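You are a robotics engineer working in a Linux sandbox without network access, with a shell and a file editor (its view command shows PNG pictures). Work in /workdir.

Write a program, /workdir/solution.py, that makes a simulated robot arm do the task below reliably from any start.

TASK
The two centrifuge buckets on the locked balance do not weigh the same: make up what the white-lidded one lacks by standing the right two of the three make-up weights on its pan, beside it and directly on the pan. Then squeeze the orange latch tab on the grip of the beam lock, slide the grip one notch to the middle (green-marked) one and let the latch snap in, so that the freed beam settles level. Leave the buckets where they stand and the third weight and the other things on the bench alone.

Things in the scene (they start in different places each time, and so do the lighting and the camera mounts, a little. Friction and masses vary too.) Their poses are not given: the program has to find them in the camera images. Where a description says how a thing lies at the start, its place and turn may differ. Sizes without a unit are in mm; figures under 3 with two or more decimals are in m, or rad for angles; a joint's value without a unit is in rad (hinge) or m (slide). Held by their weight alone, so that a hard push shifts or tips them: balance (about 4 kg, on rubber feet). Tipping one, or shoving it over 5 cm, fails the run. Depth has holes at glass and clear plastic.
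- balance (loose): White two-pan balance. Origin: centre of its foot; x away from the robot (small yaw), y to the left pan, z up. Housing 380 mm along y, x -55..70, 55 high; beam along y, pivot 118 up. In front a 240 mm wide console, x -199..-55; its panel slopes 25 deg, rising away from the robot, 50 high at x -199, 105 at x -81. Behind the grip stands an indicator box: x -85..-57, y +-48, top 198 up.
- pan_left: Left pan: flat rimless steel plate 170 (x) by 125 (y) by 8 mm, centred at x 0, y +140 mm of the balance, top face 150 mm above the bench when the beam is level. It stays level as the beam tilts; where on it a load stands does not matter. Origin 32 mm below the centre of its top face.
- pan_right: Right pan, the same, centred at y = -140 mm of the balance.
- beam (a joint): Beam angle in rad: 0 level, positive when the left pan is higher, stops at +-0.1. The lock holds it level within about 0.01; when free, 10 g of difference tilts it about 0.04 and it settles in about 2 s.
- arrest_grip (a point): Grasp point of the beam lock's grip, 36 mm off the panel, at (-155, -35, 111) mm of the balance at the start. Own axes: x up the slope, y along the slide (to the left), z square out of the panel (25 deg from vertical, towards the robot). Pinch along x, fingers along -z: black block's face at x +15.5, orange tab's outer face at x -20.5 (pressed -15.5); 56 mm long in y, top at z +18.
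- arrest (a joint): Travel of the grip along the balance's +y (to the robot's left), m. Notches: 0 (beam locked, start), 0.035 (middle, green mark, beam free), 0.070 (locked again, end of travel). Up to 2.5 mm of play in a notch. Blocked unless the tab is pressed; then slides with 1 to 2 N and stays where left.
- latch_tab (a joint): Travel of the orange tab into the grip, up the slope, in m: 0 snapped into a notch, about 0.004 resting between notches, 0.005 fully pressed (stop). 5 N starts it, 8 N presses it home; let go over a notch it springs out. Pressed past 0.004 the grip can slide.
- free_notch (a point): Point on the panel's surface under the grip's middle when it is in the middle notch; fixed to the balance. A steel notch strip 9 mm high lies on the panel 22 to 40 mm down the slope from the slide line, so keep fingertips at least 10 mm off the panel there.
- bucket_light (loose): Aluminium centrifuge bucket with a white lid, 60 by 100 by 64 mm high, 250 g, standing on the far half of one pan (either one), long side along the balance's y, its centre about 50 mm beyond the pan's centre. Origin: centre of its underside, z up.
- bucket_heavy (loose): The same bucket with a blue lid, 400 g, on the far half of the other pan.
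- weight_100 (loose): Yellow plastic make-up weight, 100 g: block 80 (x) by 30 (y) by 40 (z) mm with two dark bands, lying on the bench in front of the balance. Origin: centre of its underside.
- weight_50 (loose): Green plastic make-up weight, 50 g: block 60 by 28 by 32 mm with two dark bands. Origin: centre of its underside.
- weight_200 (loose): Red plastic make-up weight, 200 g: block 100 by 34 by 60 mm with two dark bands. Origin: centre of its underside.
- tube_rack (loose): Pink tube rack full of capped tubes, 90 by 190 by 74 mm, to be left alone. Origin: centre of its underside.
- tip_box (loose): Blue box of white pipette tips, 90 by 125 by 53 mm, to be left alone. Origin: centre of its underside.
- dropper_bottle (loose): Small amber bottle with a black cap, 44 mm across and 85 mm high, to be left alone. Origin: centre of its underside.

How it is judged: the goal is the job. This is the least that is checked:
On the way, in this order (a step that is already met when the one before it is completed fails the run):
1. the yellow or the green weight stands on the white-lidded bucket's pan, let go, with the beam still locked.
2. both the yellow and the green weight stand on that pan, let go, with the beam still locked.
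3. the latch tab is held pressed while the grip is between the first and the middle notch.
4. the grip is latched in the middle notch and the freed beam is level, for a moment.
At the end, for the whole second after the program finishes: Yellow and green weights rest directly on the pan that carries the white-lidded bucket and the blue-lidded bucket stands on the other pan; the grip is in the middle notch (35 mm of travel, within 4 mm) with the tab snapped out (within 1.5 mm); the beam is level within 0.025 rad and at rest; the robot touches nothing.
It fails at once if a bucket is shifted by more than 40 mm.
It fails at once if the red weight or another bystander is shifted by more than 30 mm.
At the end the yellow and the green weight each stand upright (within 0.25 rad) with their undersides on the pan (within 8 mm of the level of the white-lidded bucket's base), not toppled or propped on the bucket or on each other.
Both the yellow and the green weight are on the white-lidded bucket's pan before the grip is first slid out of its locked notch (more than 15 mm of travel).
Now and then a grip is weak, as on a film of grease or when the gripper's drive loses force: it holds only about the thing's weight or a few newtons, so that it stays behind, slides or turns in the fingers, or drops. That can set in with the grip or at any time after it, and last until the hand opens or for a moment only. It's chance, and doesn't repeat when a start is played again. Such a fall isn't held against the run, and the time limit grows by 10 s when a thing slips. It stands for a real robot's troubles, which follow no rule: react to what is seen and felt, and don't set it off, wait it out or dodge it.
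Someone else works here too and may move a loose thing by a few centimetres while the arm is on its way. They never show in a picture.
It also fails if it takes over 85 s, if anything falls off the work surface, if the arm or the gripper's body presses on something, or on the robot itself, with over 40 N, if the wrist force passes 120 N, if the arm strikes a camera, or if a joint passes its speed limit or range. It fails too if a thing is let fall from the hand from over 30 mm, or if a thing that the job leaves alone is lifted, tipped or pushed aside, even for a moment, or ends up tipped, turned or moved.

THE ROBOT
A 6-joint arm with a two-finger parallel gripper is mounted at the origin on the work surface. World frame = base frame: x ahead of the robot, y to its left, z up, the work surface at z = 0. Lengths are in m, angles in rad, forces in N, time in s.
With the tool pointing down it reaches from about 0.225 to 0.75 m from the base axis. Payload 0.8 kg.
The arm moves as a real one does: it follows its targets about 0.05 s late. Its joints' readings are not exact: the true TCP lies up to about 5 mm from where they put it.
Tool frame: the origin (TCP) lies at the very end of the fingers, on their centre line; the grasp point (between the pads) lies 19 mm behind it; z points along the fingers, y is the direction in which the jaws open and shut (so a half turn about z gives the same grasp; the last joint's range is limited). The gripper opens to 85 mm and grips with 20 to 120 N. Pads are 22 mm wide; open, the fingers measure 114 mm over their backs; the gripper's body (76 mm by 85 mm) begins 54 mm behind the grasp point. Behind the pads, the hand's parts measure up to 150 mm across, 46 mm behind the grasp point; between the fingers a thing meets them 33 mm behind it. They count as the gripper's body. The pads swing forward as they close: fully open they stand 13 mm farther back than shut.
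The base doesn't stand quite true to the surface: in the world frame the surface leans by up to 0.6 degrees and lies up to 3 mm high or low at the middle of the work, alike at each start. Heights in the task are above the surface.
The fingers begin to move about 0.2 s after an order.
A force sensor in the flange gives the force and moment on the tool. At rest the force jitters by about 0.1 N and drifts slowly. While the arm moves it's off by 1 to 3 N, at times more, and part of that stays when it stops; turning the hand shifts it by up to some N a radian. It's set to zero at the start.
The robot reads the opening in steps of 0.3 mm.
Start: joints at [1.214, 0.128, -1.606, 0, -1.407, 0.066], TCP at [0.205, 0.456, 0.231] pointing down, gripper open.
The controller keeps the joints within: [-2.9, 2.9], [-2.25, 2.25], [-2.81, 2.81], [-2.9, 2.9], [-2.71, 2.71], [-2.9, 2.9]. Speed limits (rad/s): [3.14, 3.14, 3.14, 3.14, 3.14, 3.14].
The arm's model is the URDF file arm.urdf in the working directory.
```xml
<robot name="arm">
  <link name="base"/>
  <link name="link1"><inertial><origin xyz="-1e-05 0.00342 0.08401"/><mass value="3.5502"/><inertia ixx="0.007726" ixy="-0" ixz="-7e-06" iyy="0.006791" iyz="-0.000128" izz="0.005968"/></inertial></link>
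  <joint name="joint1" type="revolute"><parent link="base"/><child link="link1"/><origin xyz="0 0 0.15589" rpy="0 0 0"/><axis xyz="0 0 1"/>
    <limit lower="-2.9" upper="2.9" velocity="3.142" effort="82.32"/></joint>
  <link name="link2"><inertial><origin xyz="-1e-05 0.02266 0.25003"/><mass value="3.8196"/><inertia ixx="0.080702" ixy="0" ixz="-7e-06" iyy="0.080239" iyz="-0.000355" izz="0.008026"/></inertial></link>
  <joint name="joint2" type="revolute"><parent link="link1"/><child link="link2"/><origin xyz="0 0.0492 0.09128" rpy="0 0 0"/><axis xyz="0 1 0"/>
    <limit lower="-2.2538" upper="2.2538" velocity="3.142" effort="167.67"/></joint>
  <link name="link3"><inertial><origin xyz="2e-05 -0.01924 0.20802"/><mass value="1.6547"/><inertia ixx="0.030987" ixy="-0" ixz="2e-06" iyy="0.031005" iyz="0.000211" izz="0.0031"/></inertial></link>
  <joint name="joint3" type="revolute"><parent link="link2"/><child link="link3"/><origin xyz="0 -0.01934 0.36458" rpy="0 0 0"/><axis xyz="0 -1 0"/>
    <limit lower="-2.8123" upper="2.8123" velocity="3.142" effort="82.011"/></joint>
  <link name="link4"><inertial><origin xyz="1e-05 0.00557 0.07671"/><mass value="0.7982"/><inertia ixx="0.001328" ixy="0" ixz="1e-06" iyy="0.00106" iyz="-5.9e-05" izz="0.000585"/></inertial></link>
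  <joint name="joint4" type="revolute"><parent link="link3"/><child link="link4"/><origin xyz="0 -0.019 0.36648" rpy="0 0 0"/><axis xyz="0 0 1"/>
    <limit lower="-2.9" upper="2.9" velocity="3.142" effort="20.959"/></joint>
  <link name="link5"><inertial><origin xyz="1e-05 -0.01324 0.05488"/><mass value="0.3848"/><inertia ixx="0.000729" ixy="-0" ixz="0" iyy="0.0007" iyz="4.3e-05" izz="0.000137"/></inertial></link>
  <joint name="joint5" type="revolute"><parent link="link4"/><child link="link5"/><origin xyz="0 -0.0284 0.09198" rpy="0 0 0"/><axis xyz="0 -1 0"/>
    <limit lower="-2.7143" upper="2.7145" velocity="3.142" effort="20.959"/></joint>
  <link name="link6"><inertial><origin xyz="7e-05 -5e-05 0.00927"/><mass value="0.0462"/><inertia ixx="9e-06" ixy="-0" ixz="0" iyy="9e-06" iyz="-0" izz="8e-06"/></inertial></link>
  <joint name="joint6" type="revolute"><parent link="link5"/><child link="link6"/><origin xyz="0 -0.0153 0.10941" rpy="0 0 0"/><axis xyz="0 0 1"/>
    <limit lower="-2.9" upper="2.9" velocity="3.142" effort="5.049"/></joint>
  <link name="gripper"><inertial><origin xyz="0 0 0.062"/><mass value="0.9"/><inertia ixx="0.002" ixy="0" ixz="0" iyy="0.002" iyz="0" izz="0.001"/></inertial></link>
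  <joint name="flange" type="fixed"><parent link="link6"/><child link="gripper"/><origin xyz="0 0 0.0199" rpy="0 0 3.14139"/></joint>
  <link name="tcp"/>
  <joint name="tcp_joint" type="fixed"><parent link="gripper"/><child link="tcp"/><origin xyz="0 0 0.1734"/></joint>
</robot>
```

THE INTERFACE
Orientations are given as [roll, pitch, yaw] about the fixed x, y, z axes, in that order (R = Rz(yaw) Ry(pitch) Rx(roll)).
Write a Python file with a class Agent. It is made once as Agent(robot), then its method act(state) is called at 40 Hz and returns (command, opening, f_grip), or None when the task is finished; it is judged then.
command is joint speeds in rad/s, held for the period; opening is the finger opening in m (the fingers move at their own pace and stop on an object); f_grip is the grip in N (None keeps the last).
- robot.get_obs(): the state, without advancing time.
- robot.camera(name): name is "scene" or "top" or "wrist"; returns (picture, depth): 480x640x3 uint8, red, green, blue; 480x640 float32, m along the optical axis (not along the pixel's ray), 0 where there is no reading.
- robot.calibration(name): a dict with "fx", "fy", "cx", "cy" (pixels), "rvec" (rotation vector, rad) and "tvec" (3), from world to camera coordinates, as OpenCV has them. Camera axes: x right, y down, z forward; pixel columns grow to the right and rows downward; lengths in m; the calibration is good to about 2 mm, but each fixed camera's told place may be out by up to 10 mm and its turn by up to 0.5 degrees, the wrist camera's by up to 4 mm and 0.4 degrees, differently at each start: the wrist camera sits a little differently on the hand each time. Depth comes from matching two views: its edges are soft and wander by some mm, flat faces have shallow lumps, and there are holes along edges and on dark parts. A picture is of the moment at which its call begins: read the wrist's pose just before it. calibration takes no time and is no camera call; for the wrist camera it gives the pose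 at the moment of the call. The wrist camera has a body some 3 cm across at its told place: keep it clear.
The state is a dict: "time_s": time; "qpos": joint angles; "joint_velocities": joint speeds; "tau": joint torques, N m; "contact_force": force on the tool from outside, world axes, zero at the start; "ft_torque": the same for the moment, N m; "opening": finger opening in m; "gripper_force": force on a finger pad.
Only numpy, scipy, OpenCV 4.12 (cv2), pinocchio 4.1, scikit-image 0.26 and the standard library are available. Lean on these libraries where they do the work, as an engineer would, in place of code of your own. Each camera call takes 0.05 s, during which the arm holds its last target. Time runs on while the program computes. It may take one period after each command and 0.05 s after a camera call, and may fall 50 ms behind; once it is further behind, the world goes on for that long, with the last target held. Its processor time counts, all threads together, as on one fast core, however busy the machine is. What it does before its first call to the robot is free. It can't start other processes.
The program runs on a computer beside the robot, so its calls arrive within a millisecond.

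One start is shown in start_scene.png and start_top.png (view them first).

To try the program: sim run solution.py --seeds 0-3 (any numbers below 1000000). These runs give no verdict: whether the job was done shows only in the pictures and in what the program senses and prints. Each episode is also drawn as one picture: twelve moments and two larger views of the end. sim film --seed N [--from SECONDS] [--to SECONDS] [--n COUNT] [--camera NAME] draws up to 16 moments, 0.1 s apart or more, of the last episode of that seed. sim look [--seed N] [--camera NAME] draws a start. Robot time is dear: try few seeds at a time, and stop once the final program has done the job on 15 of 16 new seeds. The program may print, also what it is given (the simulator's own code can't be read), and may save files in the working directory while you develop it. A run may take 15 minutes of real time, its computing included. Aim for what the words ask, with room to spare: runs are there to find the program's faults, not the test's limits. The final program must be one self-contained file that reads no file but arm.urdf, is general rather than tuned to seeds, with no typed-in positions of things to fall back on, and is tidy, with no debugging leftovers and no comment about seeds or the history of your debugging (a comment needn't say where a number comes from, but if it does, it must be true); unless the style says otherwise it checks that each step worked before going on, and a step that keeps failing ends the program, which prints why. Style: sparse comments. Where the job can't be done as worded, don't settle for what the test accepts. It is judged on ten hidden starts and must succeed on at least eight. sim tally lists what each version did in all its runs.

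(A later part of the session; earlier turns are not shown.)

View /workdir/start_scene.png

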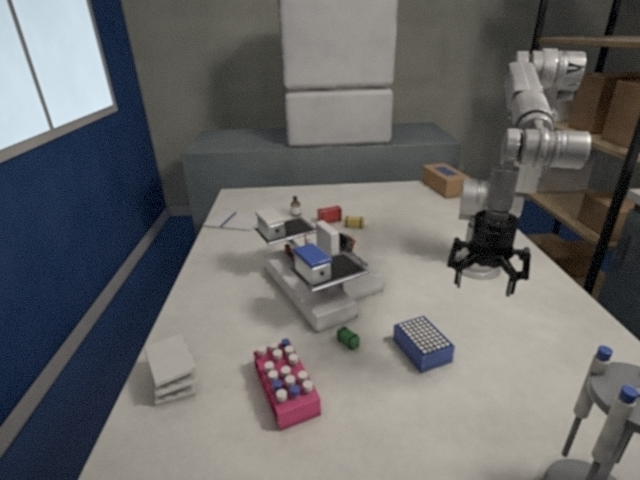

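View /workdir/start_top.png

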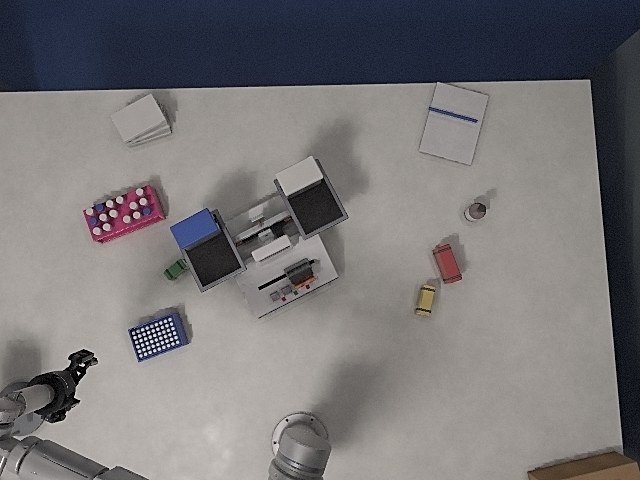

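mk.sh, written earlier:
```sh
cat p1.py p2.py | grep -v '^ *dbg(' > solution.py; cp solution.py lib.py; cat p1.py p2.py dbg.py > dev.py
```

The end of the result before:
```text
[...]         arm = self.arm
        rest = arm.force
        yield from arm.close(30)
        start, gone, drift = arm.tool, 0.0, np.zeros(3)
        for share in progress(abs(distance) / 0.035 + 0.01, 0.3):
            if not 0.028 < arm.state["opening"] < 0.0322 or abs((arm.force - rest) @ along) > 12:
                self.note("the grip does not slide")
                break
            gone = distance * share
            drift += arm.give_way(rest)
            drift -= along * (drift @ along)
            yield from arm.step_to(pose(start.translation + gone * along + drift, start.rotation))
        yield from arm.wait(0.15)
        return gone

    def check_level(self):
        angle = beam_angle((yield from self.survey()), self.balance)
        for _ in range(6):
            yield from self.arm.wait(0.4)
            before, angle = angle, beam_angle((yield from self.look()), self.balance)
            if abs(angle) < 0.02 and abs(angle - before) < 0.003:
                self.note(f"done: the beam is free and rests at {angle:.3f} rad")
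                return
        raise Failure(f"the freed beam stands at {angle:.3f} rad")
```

```bash
cd /workdir; G='drawn\|printed\|white lid\|35.0 mm\|stands on the pan$'; (sim run solution.py --seeds 106-106; sim run solution.py --seeds 4-4; sim run solution.py --seeds 200-207) > o.txt; grep -v "$G" o.txt | sed 's/(forces smoothed.*limit)//' | cut -c1-200
```

```text
seed 106: ran (33.61 s, 0.66 s of it while the program computed)
  peaks : {'wrist_N': 10.76, 'joint_speed': 0.68}
     29.6 s  the grip is -0.6 mm from the middle notch, its tab 0.6 mm in
     32.3 s  done: the beam is free and rests at -0.001 rad
1 run
seed 4: ran (36.09 s, 1.07 s of it while the program computed)
  peaks : {'wrist_N': 11.32, 'joint_speed': 0.68}
     32.3 s  the grip is -1.7 mm from the middle notch, its tab 0.5 mm in
     34.7 s  done: the beam is free and rests at 0.001 rad
1 run
seed 200: ran (36.37 s, 1.24 s of it while the program computed)
  peaks : {'wrist_N': 10.92, 'joint_speed': 0.68}
     32.6 s  the grip is -1.1 mm from the middle notch, its tab 0.5 mm in
     35.0 s  done: the beam is free and rests at -0.001 rad
seed 201: ran (34.43 s, 1.36 s of it while the program computed)
  peaks : {'wrist_N': 8.71, 'joint_speed': 0.68}
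     30.6 s  the grip is -1.4 mm from the middle notch, its tab 0.3 mm in
     33.1 s  done: the beam is free and rests at -0.001 rad
seed 202: ran (39.41 s, 2.01 s of it while the program computed)
  peaks : {'wrist_N': 9.83, 'joint_speed': 0.67}
     35.4 s  the grip is -0.5 mm from the middle notch, its tab 0.6 mm in
     38.1 s  done: the beam is free and rests at 0.001 rad
seed 203: ran (46.6 s, 1.38 s of it while the program computed)
  peaks : {'wrist_N': 13.69, 'joint_speed': 0.67}; upsets: ['weight_100 was moved 23 mm at 19.8 s']
      7.7 s  loading the pan: the grip on the green weight gave
     26.2 s  loading the pan: the grip on the yellow weight gave
     42.8 s  the grip is -1.0 mm from the middle notch, its tab 0.7 mm in
     45.2 s  done: the beam is free and rests at -0.001 rad
seed 204: ran (33.1 s, 0.65 s of it while the program computed)
  peaks : {'wrist_N': 8.7, 'joint_speed': 0.67}
     29.2 s  the grip is -1.2 mm from the middle notch, its tab 0.3 mm in
     31.8 s  done: the beam is free and rests at -0.001 rad
seed 205: ran (34.83 s, 0.68 s of it while the program computed)
  peaks : {'wrist_N': 8.13, 'joint_speed': 0.68}; upsets: ['weight_100 was moved 21 mm at 14.2 s']
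     31.0 s  the grip is -0.9 mm from the middle notch, its tab 0.6 mm in
     33.5 s  done: the beam is free and rests at -0.001 rad
seed 206: ran (40.87 s, 0.62 s of it while the program computed)
  peaks : {'wrist_N': 15.75, 'joint_speed': 0.68}; upsets: ['weight_100 was moved 22 mm at 15.6 s']
     20.3 s  loading the pan: the grip on the yellow weight gave
     37.1 s  the grip is -0.7 mm from the middle notch, its tab 0.6 mm in
     39.5 s  done: the beam is free and rests at 0.002 rad
seed 207: ran (34.84 s, 0.87 s of it while the program computed)
  peaks : {'wrist_N': 9.57, 'joint_speed': 0.68}; upsets: ['weight_100 was moved 16 mm at 1.0 s']
     31.1 s  the grip is -0.3 mm from the middle notch, its tab 0.5 mm in
     33.5 s  done: the beam is free and rests at 0.001 rad
8 run
```

```bash
cd /workdir; G='drawn\|printed\|white lid\|35.0 mm\|stands on the pan$'; sim run solution.py --seeds 208-215 > o2.txt; grep -v "$G" o2.txt | sed 's/(forces smoothed.*limit)//' | cut -c1-200; python3 - <<'E'
import re,cv2,numpy as np
fs=[f for f in re.findall(r'/workdir/pics/\S+png',open('o.txt').read()+open('o2.txt').read()) if re.search(r'_2\d\d\.',f)]
I=[]
for f in fs:
    im=cv2.imread(f);c=im[675:,:600];c=cv2.resize(c,(400,300));cv2.putText(c,f[-7:-4],(150,290),0,.9,(0,255,255),2);I.append(c)
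cv2.imwrite('m.png',np.vstack([np.hstack(I[i:i+4]) for i in range(0,16,4)]))
I=[cv2.imread(f)[675:,600:][40:340,60:560] for f in fs];I=[cv2.resize(c,(400,240)) for c in I]
cv2.imwrite('m2.png',np.vstack([np.hstack(I[i:i+4]) for i in range(0,16,4)]))
E
```

View /workdir/m.png

View /workdir/m2.png

```text
seed 208: ran (35.56 s, 0.83 s of it while the program computed)
  peaks : {'wrist_N': 9.7, 'joint_speed': 0.67}
     31.9 s  the grip is -0.4 mm from the middle notch, its tab 0.6 mm in
     34.2 s  done: the beam is free and rests at 0.001 rad
seed 209: ran (34.66 s, 0.56 s of it while the program computed)
  peaks : {'wrist_N': 9.48, 'joint_speed': 0.68}
     30.9 s  the grip is -1.0 mm from the middle notch, its tab 0.4 mm in
     33.3 s  done: the beam is free and rests at 0.001 rad
seed 210: ran (36.27 s, 0.67 s of it while the program computed)
  peaks : {'wrist_N': 10.39, 'joint_speed': 0.67}; upsets: ['weight_100 was moved 23 mm at 14.9 s']
     32.2 s  the grip is -0.5 mm from the middle notch, its tab 0.6 mm in
     34.9 s  done: the beam is free and rests at 0.001 rad
seed 211: ran (34.84 s, 0.89 s of it while the program computed)
  peaks : {'wrist_N': 9.69, 'joint_speed': 0.68}; upsets: ['weight_100 was moved 22 mm at 15.1 s']
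     30.8 s  the grip is -0.6 mm from the middle notch, its tab 0.8 mm in
     33.5 s  done: the beam is free and rests at -0.001 rad
seed 212: ran (35.39 s, 0.59 s of it while the program computed)
  peaks : {'wrist_N': 8.49, 'joint_speed': 0.68}
     31.4 s  the grip is -1.3 mm from the middle notch, its tab 0.3 mm in
     34.0 s  done: the beam is free and rests at 0.001 rad
seed 213: ran (33.38 s, 0.36 s of it while the program computed)
  peaks : {'wrist_N': 9.6, 'joint_speed': 0.68}
     29.7 s  the grip is 0.6 mm from the middle notch, its tab 0.2 mm in
     32.0 s  done: the beam is free and rests at -0.001 rad
seed 214: ran (34.66 s, 0.31 s of it while the program computed)
  peaks : {'wrist_N': 9.89, 'joint_speed': 0.68}; upsets: ['weight_100 was moved 24 mm at 13.0 s']
     30.6 s  the grip is -1.2 mm from the middle notch, its tab 0.6 mm in
     33.3 s  done: the beam is free and rests at 0.001 rad
seed 215: ran (40.86 s, 2.01 s of it while the program computed)
  peaks : {'wrist_N': 9.32, 'joint_speed': 0.68}; upsets: ['weight_100 was moved 25 mm at 15.3 s']
     36.8 s  the grip is -1.3 mm from the middle notch, its tab 0.3 mm in
     39.5 s  done: the beam is free and rests at -0.001 rad
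8 run
```

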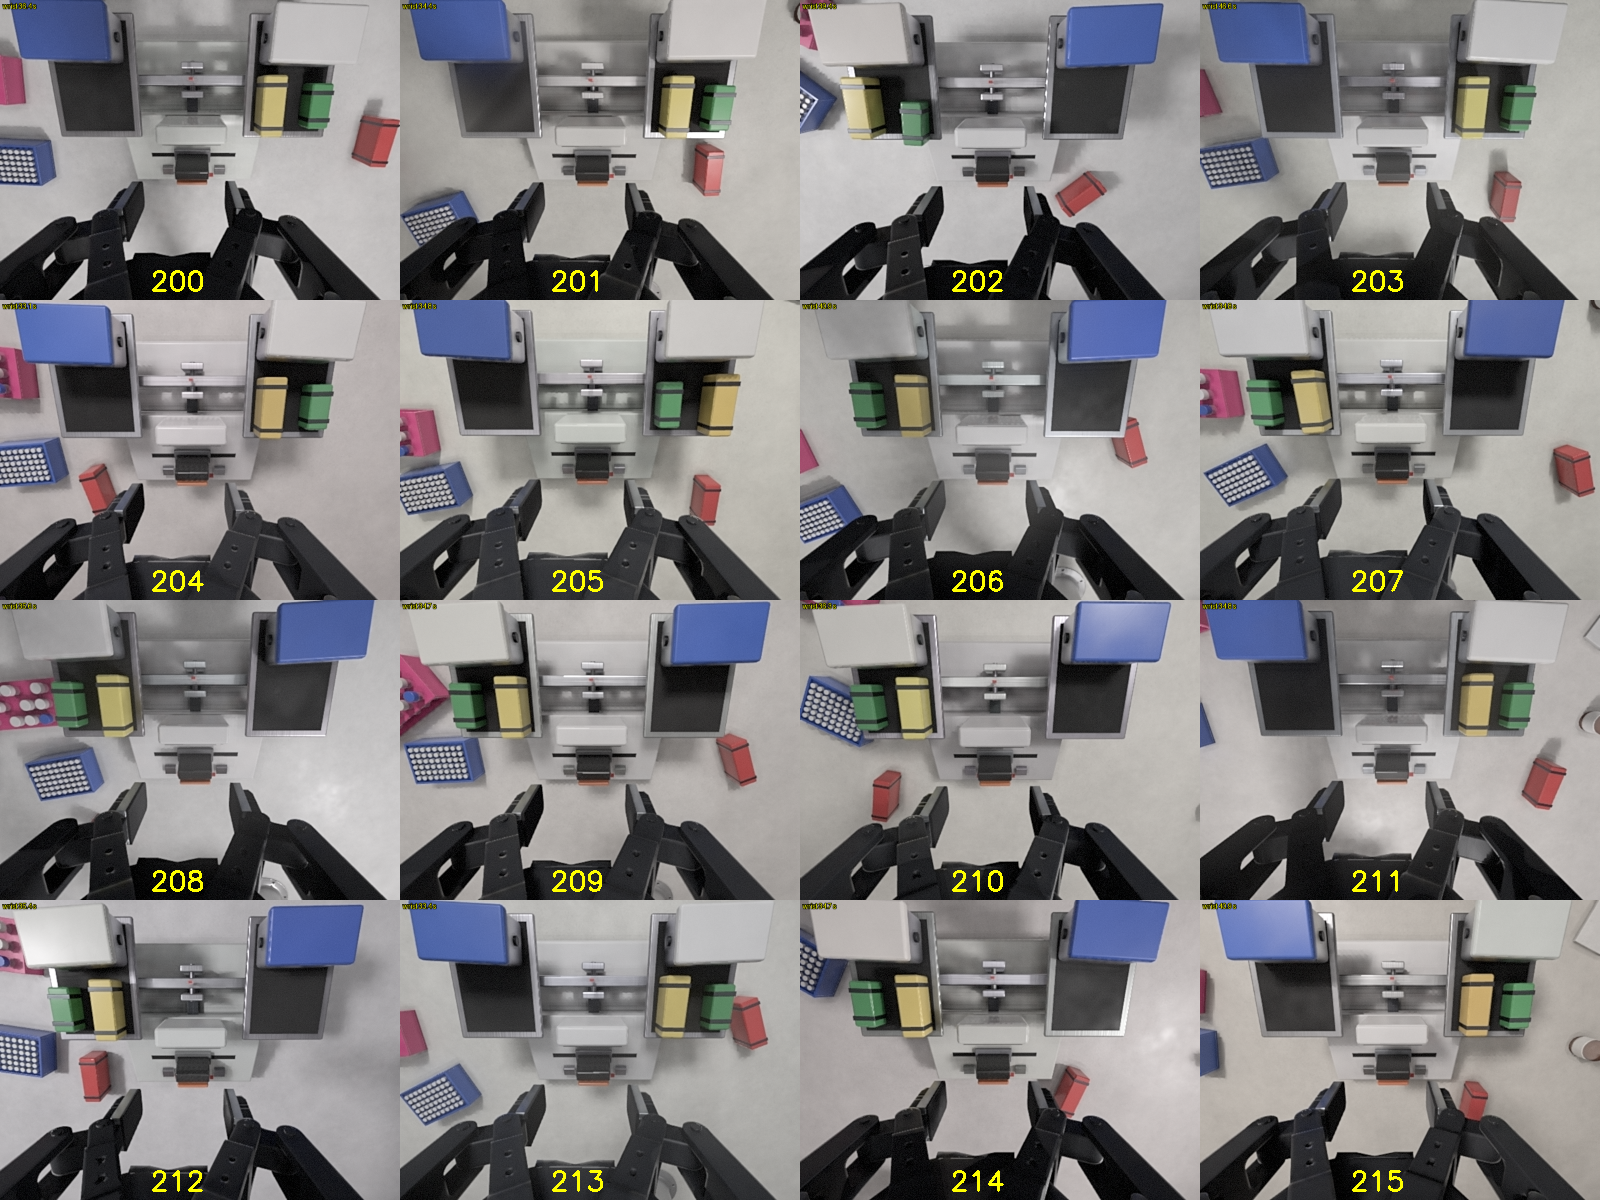

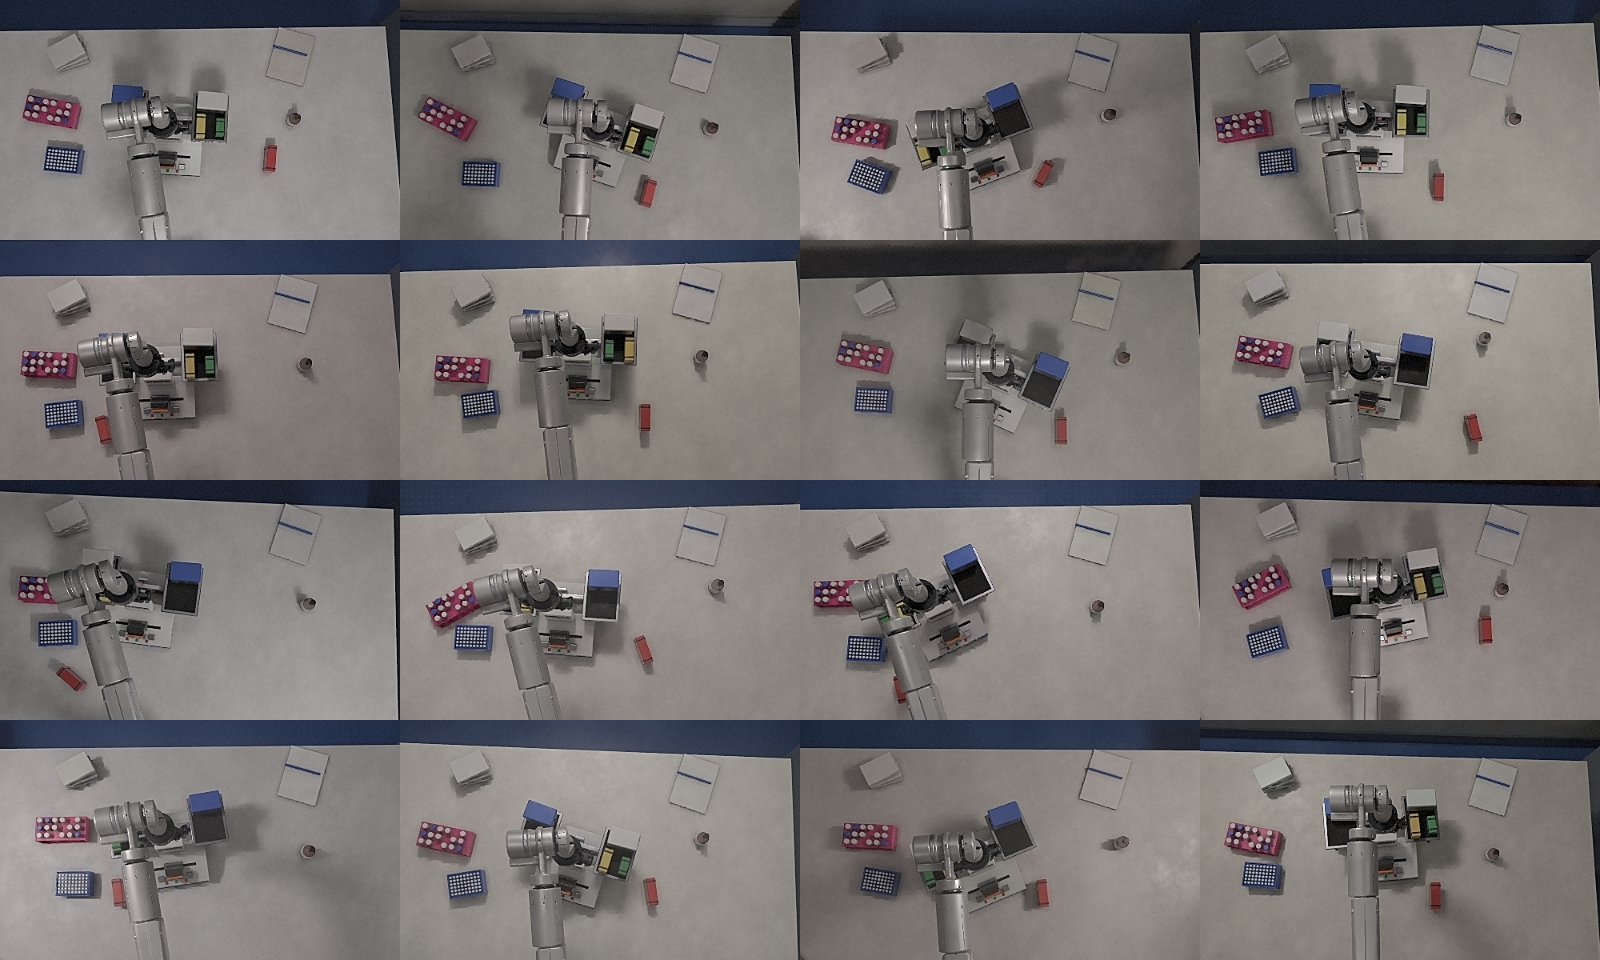

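```bash
cd /workdir; grep -n -i 'dbg\|seed\|pickle\|open(["f]' solution.py; grep -n '#' solution.py; wc -l solution.py; python3 -m pyflakes solution.py 2>&1 | head; sim tally | tail -25; mkdir -p devfiles; mv p1.py p2.py dbg.py dev*.py inj*.py lib.py t?.py an*.py base.py explore.py grab.py lg.py scan.py show.py mk.sh o*.txt m*.png data devfiles/; ls
```

```text
52:    purpose: str  # "load" it on the pan, "move" it to free bench, or "tip" it there so that its +x face is up
116:# ---------------------------------------------------------------- perception
307:    # Only the connected part of the plane counts: the bucket mirrors the weight's colour.
312:    # Depth smears the far edges outwards and the rays do the same to the near ones.
355:    # Glare can all but wash the mark out, so it is taken as the greenest part of its strip.
371:    # The far end can be hidden by the hand, so the middle is reckoned from the near end.
402:# ------------------------------------------------------------------ planning
424:    # Fingers, knuckles, two links, body, camera, flange, wrist: middle and half size in x and y, leading z.
541:# -------------------------------------------------------------------- motion
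691:# ---------------------------------------------------------------------- task
699:        self.underside = None  # After a mishap: a point that the weight's underside faces if it has toppled.
701:        self.hold = self.held = None  # How the weight in the hand was taken, and its face in the tool frame.
702:        self.faces = {}  # Upper faces of the weights whose places are known.
712:            # Top and underside look alike; a block that topples turns its underside to where it fell from.
984:        # From the far side the load goes round the console, so that it never hangs over the mechanism.
1018:                # The grip starts exactly one notch away, which calibrates this view of it.
1062 solution.py
version 1, grab.py: 20 runs, on seeds 0-19; peak wrist force 0 N, highest fall 0 mm, largest shift of a thing to be left alone 0 mm
version 2, explore.py: 1 runs, on seeds 2; peak wrist force 3 N, highest fall 0 mm, largest shift of a thing to be left alone 0 mm
version 3, dev.py: 1 runs, on seeds 2; peak wrist force 10 N, highest fall 0 mm, largest shift of a thing to be left alone 0 mm
version 4, dev.py: 3 runs, on seeds 2-4; peak wrist force 15 N, highest fall 90 mm, largest shift of a thing to be left alone 0 mm
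version 5, dev.py: 4 runs, on seeds 3-6; peak wrist force 11 N, highest fall 0 mm, largest shift of a thing to be left alone 0 mm
version 6, dev.py: 7 runs, on seeds 4,7-12; peak wrist force 11 N, highest fall 6 mm, largest shift of a thing to be left alone 0 mm
version 7, devi.py: 4 runs, on seeds 5-8; peak wrist force 12 N, highest fall 180 mm, largest shift of a thing to be left alone 0 mm
version 8, devi.py: 3 runs, on seeds 7-9; peak wrist force 14 N, highest fall 190 mm, largest shift of a thing to be left alone 0 mm
version 9, devj.py: 2 runs, on seeds 9-10; peak wrist force 26 N, highest fall 0 mm, largest shift of a thing to be left alone 0 mm
version 10, dev.py: 8 runs, on seeds 100-107; peak wrist force 27 N, highest fall 0 mm, largest shift of a thing to be left alone 0 mm
version 11, solution.py as it stands: 18 runs, on seeds 4,106,200-215; peak wrist force 16 N, highest fall 0 mm, largest shift of a thing to be left alone 0 mm
arm.urdf
devfiles
pics
solution.py
start_scene.png
start_top.png
```

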